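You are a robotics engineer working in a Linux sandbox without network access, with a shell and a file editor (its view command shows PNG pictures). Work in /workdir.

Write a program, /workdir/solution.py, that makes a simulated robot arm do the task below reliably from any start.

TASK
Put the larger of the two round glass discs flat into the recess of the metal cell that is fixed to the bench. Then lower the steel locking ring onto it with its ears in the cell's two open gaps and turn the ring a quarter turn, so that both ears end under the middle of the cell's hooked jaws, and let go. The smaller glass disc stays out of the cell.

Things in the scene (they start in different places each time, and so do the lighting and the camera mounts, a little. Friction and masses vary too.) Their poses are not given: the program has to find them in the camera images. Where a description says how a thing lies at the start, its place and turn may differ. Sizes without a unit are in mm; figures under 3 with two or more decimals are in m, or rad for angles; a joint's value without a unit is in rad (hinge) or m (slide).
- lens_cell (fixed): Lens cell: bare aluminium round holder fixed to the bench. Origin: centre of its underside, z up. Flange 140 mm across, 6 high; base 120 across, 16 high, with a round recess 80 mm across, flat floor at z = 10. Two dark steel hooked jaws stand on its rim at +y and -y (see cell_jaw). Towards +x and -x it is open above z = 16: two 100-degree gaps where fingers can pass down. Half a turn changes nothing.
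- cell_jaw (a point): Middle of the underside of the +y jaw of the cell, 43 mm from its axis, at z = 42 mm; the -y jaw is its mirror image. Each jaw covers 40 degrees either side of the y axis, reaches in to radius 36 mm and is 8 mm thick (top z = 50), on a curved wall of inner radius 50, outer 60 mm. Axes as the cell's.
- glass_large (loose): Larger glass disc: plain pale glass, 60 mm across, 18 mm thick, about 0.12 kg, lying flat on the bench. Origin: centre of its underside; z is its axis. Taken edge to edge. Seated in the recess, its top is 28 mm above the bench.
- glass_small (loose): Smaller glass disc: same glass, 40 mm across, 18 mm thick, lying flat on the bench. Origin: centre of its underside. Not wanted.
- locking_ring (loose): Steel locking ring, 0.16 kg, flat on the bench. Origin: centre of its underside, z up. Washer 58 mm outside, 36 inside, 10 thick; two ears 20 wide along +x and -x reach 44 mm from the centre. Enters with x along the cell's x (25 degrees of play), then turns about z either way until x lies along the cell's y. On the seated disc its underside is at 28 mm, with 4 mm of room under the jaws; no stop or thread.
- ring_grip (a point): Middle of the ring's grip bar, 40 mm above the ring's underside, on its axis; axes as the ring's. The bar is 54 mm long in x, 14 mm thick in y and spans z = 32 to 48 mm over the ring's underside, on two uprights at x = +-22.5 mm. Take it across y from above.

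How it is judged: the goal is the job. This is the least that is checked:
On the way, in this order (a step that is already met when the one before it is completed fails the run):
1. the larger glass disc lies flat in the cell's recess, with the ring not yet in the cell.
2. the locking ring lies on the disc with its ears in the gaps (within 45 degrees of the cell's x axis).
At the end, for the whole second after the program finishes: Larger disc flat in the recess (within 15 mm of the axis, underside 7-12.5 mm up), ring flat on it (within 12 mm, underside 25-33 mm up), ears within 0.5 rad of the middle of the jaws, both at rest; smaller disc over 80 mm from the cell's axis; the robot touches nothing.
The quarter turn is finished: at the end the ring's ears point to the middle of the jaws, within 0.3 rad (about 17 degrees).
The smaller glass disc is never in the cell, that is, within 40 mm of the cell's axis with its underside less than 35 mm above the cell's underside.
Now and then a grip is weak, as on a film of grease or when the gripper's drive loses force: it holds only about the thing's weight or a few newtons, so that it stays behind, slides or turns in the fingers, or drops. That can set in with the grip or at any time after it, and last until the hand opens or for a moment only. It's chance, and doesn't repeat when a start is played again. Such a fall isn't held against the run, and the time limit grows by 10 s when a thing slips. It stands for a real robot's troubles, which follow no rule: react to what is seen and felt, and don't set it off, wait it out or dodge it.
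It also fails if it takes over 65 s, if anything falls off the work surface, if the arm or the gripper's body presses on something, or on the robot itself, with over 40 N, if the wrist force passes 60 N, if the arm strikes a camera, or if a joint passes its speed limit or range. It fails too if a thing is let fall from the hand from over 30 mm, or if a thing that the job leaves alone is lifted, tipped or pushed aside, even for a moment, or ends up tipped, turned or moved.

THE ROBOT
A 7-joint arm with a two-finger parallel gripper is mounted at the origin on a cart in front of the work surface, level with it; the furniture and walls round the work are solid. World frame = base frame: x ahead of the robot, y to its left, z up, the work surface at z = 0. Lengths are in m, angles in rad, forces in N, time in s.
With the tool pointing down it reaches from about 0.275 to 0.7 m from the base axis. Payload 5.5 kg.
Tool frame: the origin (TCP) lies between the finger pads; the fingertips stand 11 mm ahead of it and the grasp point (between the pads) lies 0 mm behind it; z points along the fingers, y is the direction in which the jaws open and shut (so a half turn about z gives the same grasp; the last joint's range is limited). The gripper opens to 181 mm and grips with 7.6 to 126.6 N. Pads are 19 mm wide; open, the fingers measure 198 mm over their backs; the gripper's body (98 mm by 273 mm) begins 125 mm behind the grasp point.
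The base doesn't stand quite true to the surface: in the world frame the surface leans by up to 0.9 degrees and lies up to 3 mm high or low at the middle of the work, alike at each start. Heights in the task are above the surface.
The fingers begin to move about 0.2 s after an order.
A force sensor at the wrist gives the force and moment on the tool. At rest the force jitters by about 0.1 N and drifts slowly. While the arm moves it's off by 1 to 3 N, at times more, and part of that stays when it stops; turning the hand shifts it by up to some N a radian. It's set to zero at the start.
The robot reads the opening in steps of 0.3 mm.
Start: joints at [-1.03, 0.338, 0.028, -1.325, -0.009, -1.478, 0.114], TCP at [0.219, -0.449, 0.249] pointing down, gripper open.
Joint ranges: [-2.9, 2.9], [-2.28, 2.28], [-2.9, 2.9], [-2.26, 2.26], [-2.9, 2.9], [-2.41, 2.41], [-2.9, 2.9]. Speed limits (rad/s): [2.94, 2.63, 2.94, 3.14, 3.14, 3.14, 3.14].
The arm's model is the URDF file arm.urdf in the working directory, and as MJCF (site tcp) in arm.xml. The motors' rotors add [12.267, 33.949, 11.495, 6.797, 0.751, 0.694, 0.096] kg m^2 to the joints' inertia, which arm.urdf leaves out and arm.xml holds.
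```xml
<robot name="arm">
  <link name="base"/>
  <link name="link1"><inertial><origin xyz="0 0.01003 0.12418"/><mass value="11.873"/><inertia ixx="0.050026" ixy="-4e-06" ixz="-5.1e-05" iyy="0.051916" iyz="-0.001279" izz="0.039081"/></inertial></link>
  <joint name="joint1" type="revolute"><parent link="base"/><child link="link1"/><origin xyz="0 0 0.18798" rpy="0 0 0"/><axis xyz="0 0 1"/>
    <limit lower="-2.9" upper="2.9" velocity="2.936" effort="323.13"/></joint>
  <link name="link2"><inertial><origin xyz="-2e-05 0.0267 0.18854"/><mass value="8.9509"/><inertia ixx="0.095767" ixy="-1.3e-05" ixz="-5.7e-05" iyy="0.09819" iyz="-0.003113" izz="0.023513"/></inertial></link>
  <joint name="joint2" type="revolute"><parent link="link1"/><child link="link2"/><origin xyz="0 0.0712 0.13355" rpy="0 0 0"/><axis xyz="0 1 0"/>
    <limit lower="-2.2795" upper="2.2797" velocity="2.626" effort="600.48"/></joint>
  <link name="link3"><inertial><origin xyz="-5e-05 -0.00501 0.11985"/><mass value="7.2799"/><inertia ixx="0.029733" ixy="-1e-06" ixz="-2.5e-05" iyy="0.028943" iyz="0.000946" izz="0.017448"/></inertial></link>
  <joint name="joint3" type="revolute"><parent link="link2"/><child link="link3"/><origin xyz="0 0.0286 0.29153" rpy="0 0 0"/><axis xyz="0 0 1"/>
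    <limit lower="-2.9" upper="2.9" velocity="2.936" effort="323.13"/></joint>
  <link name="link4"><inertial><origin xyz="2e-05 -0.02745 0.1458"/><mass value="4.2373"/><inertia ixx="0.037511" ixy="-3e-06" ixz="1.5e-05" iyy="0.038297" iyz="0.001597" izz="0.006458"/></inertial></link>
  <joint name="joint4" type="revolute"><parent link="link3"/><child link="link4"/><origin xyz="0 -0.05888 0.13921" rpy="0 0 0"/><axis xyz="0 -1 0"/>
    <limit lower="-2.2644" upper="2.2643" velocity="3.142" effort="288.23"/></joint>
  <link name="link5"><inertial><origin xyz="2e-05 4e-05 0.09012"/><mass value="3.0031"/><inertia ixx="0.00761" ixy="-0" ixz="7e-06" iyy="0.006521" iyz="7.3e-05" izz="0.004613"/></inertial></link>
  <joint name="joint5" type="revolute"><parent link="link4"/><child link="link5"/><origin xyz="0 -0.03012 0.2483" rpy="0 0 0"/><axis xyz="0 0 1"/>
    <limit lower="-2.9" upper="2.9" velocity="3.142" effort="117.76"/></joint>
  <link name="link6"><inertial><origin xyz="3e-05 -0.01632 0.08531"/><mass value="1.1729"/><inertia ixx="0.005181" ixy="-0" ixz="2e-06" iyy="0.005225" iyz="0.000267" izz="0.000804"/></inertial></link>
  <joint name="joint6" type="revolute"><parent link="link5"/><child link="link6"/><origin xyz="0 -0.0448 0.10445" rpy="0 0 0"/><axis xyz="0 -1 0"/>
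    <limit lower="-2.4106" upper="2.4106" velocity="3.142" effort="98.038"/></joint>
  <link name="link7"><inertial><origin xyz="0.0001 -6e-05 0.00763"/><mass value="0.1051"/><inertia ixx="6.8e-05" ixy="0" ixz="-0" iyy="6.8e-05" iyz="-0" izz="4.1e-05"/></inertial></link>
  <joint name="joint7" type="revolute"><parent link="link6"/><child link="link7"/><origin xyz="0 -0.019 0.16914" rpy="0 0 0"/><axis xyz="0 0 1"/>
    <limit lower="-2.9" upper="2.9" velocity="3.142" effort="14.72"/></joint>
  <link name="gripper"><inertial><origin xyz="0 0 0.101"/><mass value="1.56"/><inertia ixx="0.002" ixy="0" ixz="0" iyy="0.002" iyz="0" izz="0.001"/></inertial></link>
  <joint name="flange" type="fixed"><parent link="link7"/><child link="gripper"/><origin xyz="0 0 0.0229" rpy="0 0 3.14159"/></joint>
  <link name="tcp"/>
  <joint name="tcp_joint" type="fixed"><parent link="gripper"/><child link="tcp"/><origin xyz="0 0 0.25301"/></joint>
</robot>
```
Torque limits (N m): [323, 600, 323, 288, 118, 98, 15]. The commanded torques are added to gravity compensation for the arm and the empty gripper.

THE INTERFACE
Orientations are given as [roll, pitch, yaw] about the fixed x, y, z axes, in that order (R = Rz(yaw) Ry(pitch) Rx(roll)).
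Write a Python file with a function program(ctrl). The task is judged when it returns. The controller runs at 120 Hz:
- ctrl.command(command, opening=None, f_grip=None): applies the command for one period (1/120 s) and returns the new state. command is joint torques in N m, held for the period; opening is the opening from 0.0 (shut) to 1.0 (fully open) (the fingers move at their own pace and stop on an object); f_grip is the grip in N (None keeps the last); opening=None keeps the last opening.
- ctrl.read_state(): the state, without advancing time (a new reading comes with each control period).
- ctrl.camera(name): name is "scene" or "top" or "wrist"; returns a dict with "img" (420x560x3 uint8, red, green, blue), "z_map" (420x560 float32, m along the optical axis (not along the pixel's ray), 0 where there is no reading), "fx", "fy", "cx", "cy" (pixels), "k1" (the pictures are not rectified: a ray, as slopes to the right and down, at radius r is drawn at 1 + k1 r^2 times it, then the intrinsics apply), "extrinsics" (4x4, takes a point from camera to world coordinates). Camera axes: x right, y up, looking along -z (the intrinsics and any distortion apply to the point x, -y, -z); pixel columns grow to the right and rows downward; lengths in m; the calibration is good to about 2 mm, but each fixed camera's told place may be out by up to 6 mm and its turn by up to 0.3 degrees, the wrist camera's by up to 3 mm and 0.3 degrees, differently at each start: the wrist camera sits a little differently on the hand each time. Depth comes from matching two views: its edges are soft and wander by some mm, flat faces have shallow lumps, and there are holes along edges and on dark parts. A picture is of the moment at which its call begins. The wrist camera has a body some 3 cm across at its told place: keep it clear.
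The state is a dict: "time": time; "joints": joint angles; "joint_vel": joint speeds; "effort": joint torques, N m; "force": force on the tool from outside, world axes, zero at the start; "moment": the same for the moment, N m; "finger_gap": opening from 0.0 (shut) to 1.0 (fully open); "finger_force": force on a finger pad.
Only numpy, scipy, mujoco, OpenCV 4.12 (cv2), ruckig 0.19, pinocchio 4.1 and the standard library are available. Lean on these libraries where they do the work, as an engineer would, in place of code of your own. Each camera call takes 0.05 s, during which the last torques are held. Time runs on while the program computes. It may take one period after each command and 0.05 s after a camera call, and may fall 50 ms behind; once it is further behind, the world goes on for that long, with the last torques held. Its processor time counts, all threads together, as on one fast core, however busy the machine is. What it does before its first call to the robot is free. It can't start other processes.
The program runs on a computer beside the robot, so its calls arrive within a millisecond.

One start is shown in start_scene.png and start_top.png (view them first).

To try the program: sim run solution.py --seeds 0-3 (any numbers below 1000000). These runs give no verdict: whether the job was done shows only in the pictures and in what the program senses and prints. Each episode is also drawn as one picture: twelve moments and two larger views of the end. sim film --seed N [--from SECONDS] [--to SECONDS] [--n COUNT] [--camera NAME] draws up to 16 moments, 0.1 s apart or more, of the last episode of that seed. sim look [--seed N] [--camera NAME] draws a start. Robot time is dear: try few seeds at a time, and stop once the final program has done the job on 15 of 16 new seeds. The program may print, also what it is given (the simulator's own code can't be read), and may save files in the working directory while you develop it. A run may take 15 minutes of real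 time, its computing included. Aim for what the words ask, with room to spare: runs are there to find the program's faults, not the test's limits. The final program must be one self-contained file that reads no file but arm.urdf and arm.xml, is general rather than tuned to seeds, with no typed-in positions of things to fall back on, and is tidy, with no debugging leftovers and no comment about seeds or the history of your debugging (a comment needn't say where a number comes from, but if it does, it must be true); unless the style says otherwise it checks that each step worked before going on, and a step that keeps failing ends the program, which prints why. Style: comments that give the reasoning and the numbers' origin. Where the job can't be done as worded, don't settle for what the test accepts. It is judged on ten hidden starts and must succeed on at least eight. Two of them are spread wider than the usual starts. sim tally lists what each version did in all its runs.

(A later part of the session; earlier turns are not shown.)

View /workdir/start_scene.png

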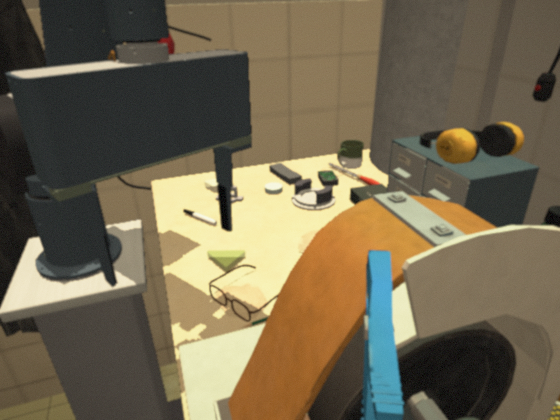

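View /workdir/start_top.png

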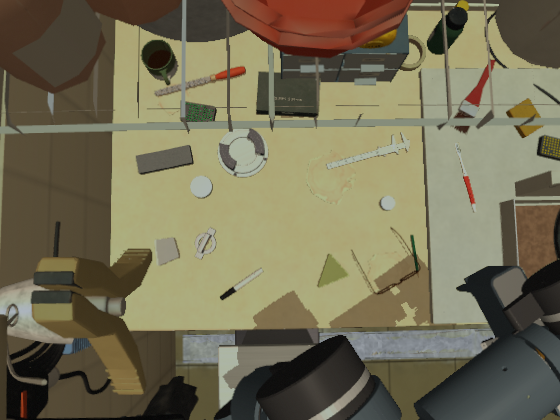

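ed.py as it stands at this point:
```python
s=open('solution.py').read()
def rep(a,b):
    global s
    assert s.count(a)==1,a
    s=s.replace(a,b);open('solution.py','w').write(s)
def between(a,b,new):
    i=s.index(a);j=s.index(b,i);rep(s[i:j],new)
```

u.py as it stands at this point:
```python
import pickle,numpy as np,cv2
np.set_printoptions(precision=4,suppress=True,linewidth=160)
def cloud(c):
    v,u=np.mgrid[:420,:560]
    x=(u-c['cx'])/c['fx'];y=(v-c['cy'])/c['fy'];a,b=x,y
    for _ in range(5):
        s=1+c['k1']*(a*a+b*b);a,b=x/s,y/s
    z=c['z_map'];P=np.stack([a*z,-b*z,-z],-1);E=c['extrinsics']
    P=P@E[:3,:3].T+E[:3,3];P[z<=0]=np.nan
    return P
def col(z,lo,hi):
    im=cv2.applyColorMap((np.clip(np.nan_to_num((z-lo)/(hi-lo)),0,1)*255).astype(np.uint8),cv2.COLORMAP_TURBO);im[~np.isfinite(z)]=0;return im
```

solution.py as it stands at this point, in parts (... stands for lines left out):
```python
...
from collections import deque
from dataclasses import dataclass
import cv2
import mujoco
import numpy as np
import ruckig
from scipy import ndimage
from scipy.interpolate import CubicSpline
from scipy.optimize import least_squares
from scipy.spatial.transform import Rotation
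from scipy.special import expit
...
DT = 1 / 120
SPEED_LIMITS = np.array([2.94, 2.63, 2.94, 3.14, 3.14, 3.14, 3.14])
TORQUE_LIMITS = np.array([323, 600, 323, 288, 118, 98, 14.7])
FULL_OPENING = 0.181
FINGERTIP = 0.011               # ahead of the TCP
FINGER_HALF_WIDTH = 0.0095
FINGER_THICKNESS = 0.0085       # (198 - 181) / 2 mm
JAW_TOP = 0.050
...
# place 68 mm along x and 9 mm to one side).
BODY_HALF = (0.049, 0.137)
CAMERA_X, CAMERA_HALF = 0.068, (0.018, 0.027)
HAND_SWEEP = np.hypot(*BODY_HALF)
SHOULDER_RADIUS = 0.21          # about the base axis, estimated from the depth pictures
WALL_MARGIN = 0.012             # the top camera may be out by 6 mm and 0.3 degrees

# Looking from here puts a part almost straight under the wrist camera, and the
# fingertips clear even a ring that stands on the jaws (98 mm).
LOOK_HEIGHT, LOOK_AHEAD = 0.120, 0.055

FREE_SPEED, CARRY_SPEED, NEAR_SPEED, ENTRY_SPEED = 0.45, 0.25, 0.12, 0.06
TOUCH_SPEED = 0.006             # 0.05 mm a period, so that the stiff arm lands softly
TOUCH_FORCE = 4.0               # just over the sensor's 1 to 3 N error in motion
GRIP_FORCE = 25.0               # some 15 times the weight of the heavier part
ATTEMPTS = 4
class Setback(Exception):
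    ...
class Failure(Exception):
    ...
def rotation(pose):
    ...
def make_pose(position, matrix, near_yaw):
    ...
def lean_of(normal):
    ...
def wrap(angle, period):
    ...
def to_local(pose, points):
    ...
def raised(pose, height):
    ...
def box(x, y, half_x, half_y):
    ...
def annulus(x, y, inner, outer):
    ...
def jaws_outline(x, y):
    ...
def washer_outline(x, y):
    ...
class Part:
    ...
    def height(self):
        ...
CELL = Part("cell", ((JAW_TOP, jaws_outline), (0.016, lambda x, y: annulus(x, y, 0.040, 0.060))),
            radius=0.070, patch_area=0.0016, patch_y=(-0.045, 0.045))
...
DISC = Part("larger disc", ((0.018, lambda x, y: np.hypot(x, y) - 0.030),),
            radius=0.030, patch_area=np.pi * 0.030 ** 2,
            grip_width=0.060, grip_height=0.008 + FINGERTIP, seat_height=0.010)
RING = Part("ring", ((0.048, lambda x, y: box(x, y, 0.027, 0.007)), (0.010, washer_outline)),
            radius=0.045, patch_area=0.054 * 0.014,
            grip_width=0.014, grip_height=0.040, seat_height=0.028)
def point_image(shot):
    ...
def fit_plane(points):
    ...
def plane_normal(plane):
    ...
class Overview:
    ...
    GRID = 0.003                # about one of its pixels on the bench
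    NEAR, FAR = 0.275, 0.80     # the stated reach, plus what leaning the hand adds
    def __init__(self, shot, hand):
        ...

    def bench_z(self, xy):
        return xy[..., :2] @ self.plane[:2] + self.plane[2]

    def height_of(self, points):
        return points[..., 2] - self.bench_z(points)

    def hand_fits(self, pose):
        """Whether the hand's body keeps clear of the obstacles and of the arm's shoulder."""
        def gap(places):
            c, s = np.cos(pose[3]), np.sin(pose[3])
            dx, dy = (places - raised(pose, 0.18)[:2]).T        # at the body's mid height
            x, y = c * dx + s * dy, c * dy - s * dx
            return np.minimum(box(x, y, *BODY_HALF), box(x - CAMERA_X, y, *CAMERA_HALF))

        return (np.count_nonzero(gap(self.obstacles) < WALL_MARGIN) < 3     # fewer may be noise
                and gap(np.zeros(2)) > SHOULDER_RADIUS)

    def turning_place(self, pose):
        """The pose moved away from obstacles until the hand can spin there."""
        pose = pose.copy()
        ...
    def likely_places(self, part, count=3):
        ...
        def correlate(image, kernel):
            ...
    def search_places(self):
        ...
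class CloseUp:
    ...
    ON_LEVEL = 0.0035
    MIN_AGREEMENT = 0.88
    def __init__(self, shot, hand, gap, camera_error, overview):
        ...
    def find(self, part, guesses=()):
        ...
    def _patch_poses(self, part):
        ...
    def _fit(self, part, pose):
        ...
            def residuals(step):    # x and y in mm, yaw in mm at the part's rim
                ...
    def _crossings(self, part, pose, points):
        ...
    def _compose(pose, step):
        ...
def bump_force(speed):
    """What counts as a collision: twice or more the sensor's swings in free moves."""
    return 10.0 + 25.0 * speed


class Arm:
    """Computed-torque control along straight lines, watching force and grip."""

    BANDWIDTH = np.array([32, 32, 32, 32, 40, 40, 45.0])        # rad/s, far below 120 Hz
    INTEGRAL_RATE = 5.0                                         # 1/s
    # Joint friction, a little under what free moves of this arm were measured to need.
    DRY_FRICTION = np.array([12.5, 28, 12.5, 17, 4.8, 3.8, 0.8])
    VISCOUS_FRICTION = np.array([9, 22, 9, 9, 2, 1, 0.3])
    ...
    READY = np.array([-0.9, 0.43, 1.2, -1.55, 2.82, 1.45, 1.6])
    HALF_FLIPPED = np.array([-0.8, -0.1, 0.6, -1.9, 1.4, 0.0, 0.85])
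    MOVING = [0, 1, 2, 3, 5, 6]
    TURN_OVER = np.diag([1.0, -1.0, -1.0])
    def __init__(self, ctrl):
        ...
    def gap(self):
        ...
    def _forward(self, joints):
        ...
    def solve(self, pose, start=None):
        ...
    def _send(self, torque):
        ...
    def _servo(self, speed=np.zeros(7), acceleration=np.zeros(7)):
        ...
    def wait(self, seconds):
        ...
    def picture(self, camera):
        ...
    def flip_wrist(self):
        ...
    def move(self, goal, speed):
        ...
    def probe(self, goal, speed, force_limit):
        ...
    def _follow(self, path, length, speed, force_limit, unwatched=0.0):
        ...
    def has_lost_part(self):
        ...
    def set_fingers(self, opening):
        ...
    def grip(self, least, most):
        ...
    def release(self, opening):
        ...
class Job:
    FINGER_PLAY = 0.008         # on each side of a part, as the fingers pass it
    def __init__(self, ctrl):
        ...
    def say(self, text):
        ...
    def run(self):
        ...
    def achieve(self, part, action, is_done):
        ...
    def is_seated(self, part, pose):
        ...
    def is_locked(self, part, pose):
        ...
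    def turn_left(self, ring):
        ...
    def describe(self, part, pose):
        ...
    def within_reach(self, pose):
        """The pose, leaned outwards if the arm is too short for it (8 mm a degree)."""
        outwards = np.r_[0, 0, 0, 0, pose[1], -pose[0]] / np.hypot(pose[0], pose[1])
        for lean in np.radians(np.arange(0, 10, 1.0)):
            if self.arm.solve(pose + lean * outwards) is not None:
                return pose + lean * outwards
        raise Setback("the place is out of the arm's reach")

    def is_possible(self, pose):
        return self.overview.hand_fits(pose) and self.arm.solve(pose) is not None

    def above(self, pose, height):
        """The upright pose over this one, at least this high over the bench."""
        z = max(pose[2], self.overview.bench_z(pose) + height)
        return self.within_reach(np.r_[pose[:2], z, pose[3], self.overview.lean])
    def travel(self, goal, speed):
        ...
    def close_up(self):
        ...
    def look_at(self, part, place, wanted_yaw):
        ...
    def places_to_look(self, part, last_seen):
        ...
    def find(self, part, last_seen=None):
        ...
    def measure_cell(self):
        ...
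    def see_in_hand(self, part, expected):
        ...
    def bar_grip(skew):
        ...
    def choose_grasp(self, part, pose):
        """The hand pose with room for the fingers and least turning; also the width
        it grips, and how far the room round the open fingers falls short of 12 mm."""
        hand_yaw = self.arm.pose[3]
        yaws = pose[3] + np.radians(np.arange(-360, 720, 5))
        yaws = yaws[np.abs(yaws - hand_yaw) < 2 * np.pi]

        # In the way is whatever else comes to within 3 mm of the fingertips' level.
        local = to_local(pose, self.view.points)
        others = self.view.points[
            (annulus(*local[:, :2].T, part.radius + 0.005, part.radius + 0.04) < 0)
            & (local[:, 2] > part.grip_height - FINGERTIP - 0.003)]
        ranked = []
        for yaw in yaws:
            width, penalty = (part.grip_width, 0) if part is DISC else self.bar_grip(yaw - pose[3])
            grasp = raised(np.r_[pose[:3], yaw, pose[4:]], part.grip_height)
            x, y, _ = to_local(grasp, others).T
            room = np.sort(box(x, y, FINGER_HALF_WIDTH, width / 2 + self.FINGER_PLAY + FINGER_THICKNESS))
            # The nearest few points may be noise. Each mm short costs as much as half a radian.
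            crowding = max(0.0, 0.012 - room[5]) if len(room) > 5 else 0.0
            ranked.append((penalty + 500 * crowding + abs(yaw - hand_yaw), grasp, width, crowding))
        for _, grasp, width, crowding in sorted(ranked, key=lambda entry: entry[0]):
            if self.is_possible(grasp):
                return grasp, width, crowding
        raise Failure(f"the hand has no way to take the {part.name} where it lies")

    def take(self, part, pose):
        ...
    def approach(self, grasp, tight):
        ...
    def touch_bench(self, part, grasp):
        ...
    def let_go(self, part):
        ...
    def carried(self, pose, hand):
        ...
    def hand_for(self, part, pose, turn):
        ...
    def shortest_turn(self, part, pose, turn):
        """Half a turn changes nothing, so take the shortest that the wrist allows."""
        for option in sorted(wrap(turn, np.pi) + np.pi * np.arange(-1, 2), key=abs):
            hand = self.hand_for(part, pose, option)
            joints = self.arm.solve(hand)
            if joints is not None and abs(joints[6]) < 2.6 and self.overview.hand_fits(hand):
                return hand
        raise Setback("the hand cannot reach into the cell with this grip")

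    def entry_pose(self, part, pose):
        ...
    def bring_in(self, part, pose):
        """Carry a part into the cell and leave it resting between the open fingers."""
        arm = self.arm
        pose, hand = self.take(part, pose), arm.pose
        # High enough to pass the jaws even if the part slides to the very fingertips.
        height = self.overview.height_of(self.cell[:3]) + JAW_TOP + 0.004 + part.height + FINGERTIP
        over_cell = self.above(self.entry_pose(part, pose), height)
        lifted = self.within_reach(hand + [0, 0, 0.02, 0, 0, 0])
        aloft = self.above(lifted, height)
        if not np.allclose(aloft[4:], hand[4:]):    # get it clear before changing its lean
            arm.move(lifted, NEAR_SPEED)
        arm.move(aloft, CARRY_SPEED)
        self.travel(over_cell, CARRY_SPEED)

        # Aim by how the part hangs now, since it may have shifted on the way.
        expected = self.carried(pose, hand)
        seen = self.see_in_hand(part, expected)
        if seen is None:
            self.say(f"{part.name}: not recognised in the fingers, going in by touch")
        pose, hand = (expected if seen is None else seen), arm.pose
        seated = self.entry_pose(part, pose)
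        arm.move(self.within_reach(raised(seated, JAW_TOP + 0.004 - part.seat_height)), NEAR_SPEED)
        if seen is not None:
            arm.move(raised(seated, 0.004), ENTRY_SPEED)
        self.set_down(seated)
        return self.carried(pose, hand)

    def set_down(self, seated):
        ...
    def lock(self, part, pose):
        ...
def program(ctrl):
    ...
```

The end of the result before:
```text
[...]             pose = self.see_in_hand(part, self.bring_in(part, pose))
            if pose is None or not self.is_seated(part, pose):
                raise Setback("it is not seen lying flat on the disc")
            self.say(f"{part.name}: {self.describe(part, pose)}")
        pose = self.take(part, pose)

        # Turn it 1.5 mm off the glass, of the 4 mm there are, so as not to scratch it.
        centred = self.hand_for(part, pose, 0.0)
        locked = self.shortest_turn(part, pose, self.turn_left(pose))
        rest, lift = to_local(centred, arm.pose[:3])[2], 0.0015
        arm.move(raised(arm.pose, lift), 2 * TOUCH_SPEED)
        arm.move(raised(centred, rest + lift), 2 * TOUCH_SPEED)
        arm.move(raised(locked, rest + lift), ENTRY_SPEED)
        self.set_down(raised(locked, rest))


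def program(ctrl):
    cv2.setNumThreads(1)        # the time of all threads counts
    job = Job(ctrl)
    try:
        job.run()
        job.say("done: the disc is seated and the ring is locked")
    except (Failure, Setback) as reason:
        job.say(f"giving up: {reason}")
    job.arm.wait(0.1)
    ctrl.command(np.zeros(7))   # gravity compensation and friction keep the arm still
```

```bash
cd /workdir; python - <<'E'
from ed import *
rep("[12.5, 28, 12.5, 17, 4.8, 3.8, 0.8]","[13, 30, 16, 19, 5.2, 4.1, 0.8]")
rep("[9, 22, 9, 9, 2, 1, 0.3]","[10, 24, 13, 10, 2.5, 2, 0.3]")
rep("def hand_fits(self, pose):","def hand_fits(self, pose, margin=WALL_MARGIN):")
rep("gap(self.obstacles) < WALL_MARGIN) < 3     #","gap(self.obstacles) < margin) < 3      #")
rep('''    def is_possible(self, pose):
        return self.overview.hand_fits(pose) and''','''    def is_possible(self, pose, margin=WALL_MARGIN):
        return self.overview.hand_fits(pose, margin) and''')
between("        for _, grasp, width, crowding in sorted","        raise Failure(f\"the hand has no way",'''        ranked.sort(key=lambda entry: entry[0])
        for margin in (WALL_MARGIN, LEAST_WALL_MARGIN):
            for _, grasp, width, crowding in ranked:
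                if self.is_possible(grasp, margin):
                    return grasp, width, crowding
''')
rep("\n\n# Looking from here","\nLEAST_WALL_MARGIN = 0.003       # only where there is no other way to do the step\n\n# Looking from here")
rep('''            joints = self.arm.solve(hand)
            if joints is not None and abs(joints[6]) < 2.6 and self.overview.hand_fits(hand):
''','''            # Joint 7 keeps 0.3 rad in hand for the way there and for corrections.
            if self.is_possible(hand, LEAST_WALL_MARGIN) and abs(self.arm.solve(hand)[6]) < 2.6 + 0.2 * (abs(option) < 0.3):
''')
rep('''            # Joint 7 keeps 0.3 rad in hand for the way there and for corrections.
            if self.is_possible(hand, LEAST_WALL_MARGIN) and abs(self.arm.solve(hand)[6]) < 2.6 + 0.2 * (abs(option) < 0.3):
''','''            # A long turn leaves some of joint 7's 2.9 rad for a later small correction.
            limit = 2.8 if abs(option) < 0.3 else 2.6
            if self.is_possible(hand, LEAST_WALL_MARGIN) and abs(self.arm.solve(hand)[6]) < limit:
''')
between("        lifted = self.within_reach","        arm.move(aloft",'''        lifted = self.within_reach(hand + [0, 0, 0.02, 0, 0, 0])
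        aloft = self.above(lifted, height)
        if np.linalg.norm(pose[:2] - self.cell[:2]) < CELL.radius:  # a jaw may be over it
            arm.move(lifted, 2 * TOUCH_SPEED)
        elif not np.allclose(aloft[4:], hand[4:]):                  # get it clear, then level it
            arm.move(lifted, NEAR_SPEED)
''')
between("        if seen is None:\n","        self.set_down(seated)\n",'''        # Levelling it by over 0.3 rad would swing the fingers towards the jaws.
        trusted = seen is not None and np.linalg.norm(seen[4:] - self.cell[4:]) < 0.3
        if not trusted:
            self.say(f"{part.name}: not seen hanging level, going in by touch")
        pose, hand = (seen if trusted else expected), arm.pose
        seated = self.entry_pose(part, pose)
        arm.move(self.within_reach(raised(seated, JAW_TOP + 0.004 - part.seat_height)), NEAR_SPEED)
        if trusted:
            arm.move(raised(seated, 0.004), ENTRY_SPEED)
''')
E
cat > inj.py <<'E'

import os
_n=int(open('n.txt').read());open('n.txt','w').write(str(_n+1))
_MODES=[dict(disc=(.022,0),ring=(.045,0),skew=30),dict(disc=(0,.026),skew=45),dict(disc=(.075,0),ring=(.085,0),skew=70)]
_m=_MODES[_n%len(_MODES)];print(_m)
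_bg=Job.bar_grip;_bi=Job.bring_in
def _bar(skew):
    w,p=_bg(skew)
    return (w,-20) if 'skew' in _m and abs(abs(np.degrees(wrap(skew,np.pi)))-_m['skew'])<1 else (w,p)
Job.bar_grip=staticmethod(_bar)
def _bring(s,part,pose):
    off=_m.pop('disc' if part is DISC else 'ring',None)
    try:
        if off is None: return _bi(s,part,pose)
        a=s.arm;pose=s.take(part,pose);g=s.entry_pose(part,pose);g[:2]+=rotation(s.cell)[:2,:2]@off
        a.move(s.above(a.pose,.115),.2);s.travel(s.above(g,.115),.3);a.move(raised(g,.053-part.seat_height),.1)
        if part is DISC and off[0]==.022:
            c=g.copy();c[:2]=s.cell[:2];a.move(raised(c,.043),.1);a.move(raised(c,.009),.06);a.move(raised(g,.009),.06)
        a.wait(.1);a.probe(raised(g,-.03),.012,4);a.release(s.open_width);raise Setback('TEST misplaced')
    finally:
        if part is RING:_m.pop('skew',None)
Job.bring_in=_bring
E
echo 0 > n.txt; cat solution.py rec.py inj.py > dbg.py; sim run dbg.py --seeds 11-13
```

```text
seed 11: ran (57.72 s, 0.68 s of it while the program computed)
  peaks (forces smoothed over 0.04 s; joint_speed as a share of its limit): {'wrist_N': 18.65, 'joint_speed': 0.66}
  printed:
    {'disc': (0.075, 0), 'ring': (0.085, 0), 'skew': 70}
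          fit cell [ 0.5409  0.0853 -0.0018  2.6657  0.0002 -0.0186] 0.957
          fit cell [ 0.539   0.0884 -0.0018  2.6772  0.0025 -0.0085] 0.958
      6.2 s  cell at x 0.539, y 0.086
          fit larger disc [ 0.6228  0.1849 -0.001  -1.9099  0.0004 -0.009 ] 0.995
          probe 10.3 True short by mm [-0.1  0.  11.2]
          cam err [-1.455  -1.5942 -1.19  ] [ 0.0108 -0.0001 -0.006 ]
          probe 16.8 True short by mm [-0.4  0.  34.9]
     17.3 s  larger disc: TEST misplaced
          fit larger disc [ 0.4649  0.1243  0.0068 -0.7561 -0.1351 -0.2746] 1.0
     18.7 s  larger disc: 83.2 mm from the cell's axis, 8.2 mm up, leaning 17.0 deg
          fit larger disc [ 0.5397  0.0867  0.0634 -1.6919 -0.0005 -0.0068] 0.999
          probe 26.3 True short by mm [-0.  -0.   3.3]
          fit larger disc [ 0.5385  0.0868  0.0093  1.6119 -0.0006 -0.0067] 0.973
     28.1 s  larger disc: 0.7 mm from the cell's axis, 9.9 mm up, leaning 0.2 deg
          fit ring [ 0.5187 -0.1505 -0.0007 -2.2648  0.0009 -0.0071] 0.993
          fit ring [ 0.5196 -0.1508 -0.0005 -2.2623 -0.0006 -0.0014] 0.977
          probe 37.7 True short by mm [-0.2  0.2 17.3]
     38.2 s  ring: TEST misplaced
          fit ring [ 0.4676  0.1233  0.009   2.6393 -0.1033 -0.2277] 1.0
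     39.6 s  ring: 80.3 mm from the cell's axis, 10.3 mm up, leaning 13.8 deg, ears 88.2 deg from mid-jaw
     39.6 s  ring: the place is out of the arm's reach
          fit ring [ 0.4679  0.1237  0.0091  2.6547 -0.1088 -0.2249] 0.984
          fit ring [ 0.4676  0.1229  0.0089  2.6486 -0.1078 -0.2251] 0.998
     41.6 s  ring: 80.1 mm from the cell's axis, 10.3 mm up, leaning 13.7 deg, ears 88.7 deg from mid-jaw
          fit ring [ 0.5381  0.086   0.0726  2.6556  0.     -0.0218] 0.993
          probe 50.7 True short by mm [0.  0.  3.4]
          fit ring [ 0.5386  0.0866  0.0276  2.6717  0.004  -0.0193] 0.969
     51.4 s  ring: 0.3 mm from the cell's axis, 28.2 mm up, leaning 0.5 deg, ears 90.0 deg from mid-jaw
          probe 54.7 True short by mm [-0.   0.   2.7]
          fit ring [ 0.539   0.0858  0.0275 -2.0191 -0.0018 -0.007 ] 0.966
     56.3 s  ring: 0.5 mm from the cell's axis, 28.0 mm up, leaning 0.2 deg, ears 1.3 deg from mid-jaw
     56.3 s  done: the disc is seated and the ring is locked
    d/r34924.pkl
seed 12: ran (35.32 s, 0.82 s of it while the program computed)
  peaks (forces smoothed over 0.04 s; joint_speed as a share of its limit): {'wrist_N': 12.38, 'joint_speed': 0.66}
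  printed:
    {'disc': (0, 0.026), 'skew': 45}
          fit cell [ 0.5516  0.1066  0.0033  2.8242 -0.0023 -0.0122] 0.953
          fit cell [ 0.552   0.1031  0.0033  2.8304 -0.0027 -0.0138] 0.956
      6.4 s  cell at x 0.553, y 0.105
          fit larger disc [ 0.4709 -0.2494  0.0027 -1.0216 -0.0024 -0.0145] 0.99
          probe 11.6 True short by mm [-0.1 -0.   6. ]
          cam err [1.8786 0.7915 3.96  ] [ 0.0158  0.0036 -0.0102]
          probe 15.6 True short by mm [-1.1 -0.2 70. ]
     16.1 s  larger disc: TEST misplaced
          fit larger disc [ 0.5623  0.1352  0.0312  2.8292  0.019  -0.0229] 0.804
          fit larger disc [ 0.5807  0.0882 -0.0055 -1.8818 -0.0427 -0.1777] 0.677
          fit larger disc [ 0.5851  0.1032 -0.0053  3.0264 -0.0267 -0.1975] 0.701
          fit larger disc [ 0.5627  0.1356  0.0312  2.831   0.0063 -0.0206] 0.781
          fit larger disc [ 0.7901  0.1539  0.0061 -2.0279  0.0049 -0.0429] 0.747
          fit larger disc [ 0.8796  0.267  -0.0006  1.7972 -0.0145 -0.0018] 0.707
          fit larger disc [ 0.3743 -0.1047 -0.0028  2.5591  0.001  -0.0071] 0.726
          fit larger disc [ 0.5641  0.1346  0.0314  2.8414  0.0036 -0.0118] 0.787
          fit larger disc [ 0.7909  0.1561  0.0054  2.7702  0.0262 -0.0229] 0.912
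          fit larger disc [ 0.7898  0.1616  0.0049 -1.8989 -0.0044 -0.0154] 0.757
          fit larger disc [ 0.3655  0.2979  0.0028  3.004   0.001  -0.016 ] 0.804
          fit larger disc [ 0.3758 -0.1051 -0.0027  2.5586 -0.0087 -0.0046] 0.726
          fit larger disc [ 0.5452 -0.4361  0.0102  2.9819 -0.0534 -0.0074] 0.622
     33.9 s  giving up: the larger disc is nowhere to be seen lying right way up
    d/r35249.pkl
seed 13: ran (48.97 s, 0.61 s of it while the program computed)
  peaks (forces smoothed over 0.04 s; joint_speed as a share of its limit): {'wrist_N': 21.99, 'joint_speed': 0.65}
  printed:
    {'disc': (0.022, 0), 'ring': (0.045, 0), 'skew': 30}
          fit cell [ 0.6463  0.1387  0.0038  2.908   0.0019 -0.0161] 0.956
          fit cell [ 0.643   0.1372  0.0038  2.9004 -0.0015 -0.0072] 0.951
      6.8 s  cell at x 0.645, y 0.137
          fit larger disc [ 0.5795  0.0071  0.0032  2.3405 -0.0039 -0.0091] 0.996
          probe 11.6 True short by mm [-0.1 -0.   6.6]
          cam err [ 1.4237 -1.618   3.41  ] [ 0.0184  0.0027 -0.0093]
          probe 16.7 True short by mm [-0.7 -0.1 35.9]
     17.2 s  larger disc: TEST misplaced
          fit larger disc [0.6298 0.1405 0.0139 2.5561 0.0244 0.1182] 0.985
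     18.4 s  larger disc: 15.6 mm from the cell's axis, 13.7 mm up, leaning 7.9 deg
          probe 22.2 True short by mm [ 0.   0.  -2.8]
     22.2 s  larger disc: the hand met something in its way
          probe 22.9 True short by mm [ 0.   0.  40.9]
          fit larger disc [ 0.6441  0.136   0.0104  2.6199 -0.0046 -0.0072] 0.979
     24.5 s  larger disc: 1.3 mm from the cell's axis, 10.0 mm up, leaning 0.8 deg
          fit ring [ 0.5399  0.3293 -0.0012  2.8466  0.0045 -0.013 ] 0.989
          fit ring [ 0.5399  0.3296 -0.0016  2.8396 -0.002  -0.0145] 0.994
          probe 33.3 True short by mm [-0.6 -0.2 29.4]
     33.8 s  ring: TEST misplaced
          fit ring [ 0.551   0.1565  0.0074  2.9106 -0.0442 -0.208 ] 0.99
          fit ring [ 0.5503  0.1567  0.0076  2.9078 -0.0377 -0.2086] 0.994
     35.6 s  ring: 96.8 mm from the cell's axis, 8.9 mm up, leaning 11.1 deg, ears 89.8 deg from mid-jaw
          fit ring [ 0.644   0.1371  0.0728  2.9058  0.0017 -0.0092] 0.997
          probe 42.1 True short by mm [-0.1 -0.   2.9]
          fit ring [ 0.6445  0.1367  0.028   2.9033  0.0008 -0.0121] 0.966
     42.8 s  ring: 0.3 mm from the cell's axis, 27.6 mm up, leaning 0.4 deg, ears 89.9 deg from mid-jaw
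          probe 46.0 True short by mm [-0.1 -0.   3.3]
          fit ring [ 0.6441  0.1366  0.0283 -1.8123  0.0061 -0.024 ] 0.974
     47.6 s  ring: 0.6 mm from the cell's axis, 27.9 mm up, leaning 0.4 deg, ears 0.2 deg from mid-jaw
     47.6 s  done: the disc is seated and the ring is locked
    d/r37196.pkl
seed 11 drawn, picture: /workdir/pics/film_18_11.png
seed 12 drawn, picture: /workdir/pics/film_18_12.png
seed 13 drawn, picture: /workdir/pics/film_18_13.png
3 run
```

```bash
cd /workdir; python -c "
from u import *
V,L,J=pickle.load(open('d/r35249.pkl','rb'))
I=[np.hstack([v[2]['img'][...,::-1],col(cloud(v[2])[...,2],-.01,.08)])[:300] for v in V[4:6]]
cv2.imwrite('m.png',cv2.resize(np.vstack(I),None,fx=1.5,fy=1.5))"
```

View /workdir/m.png

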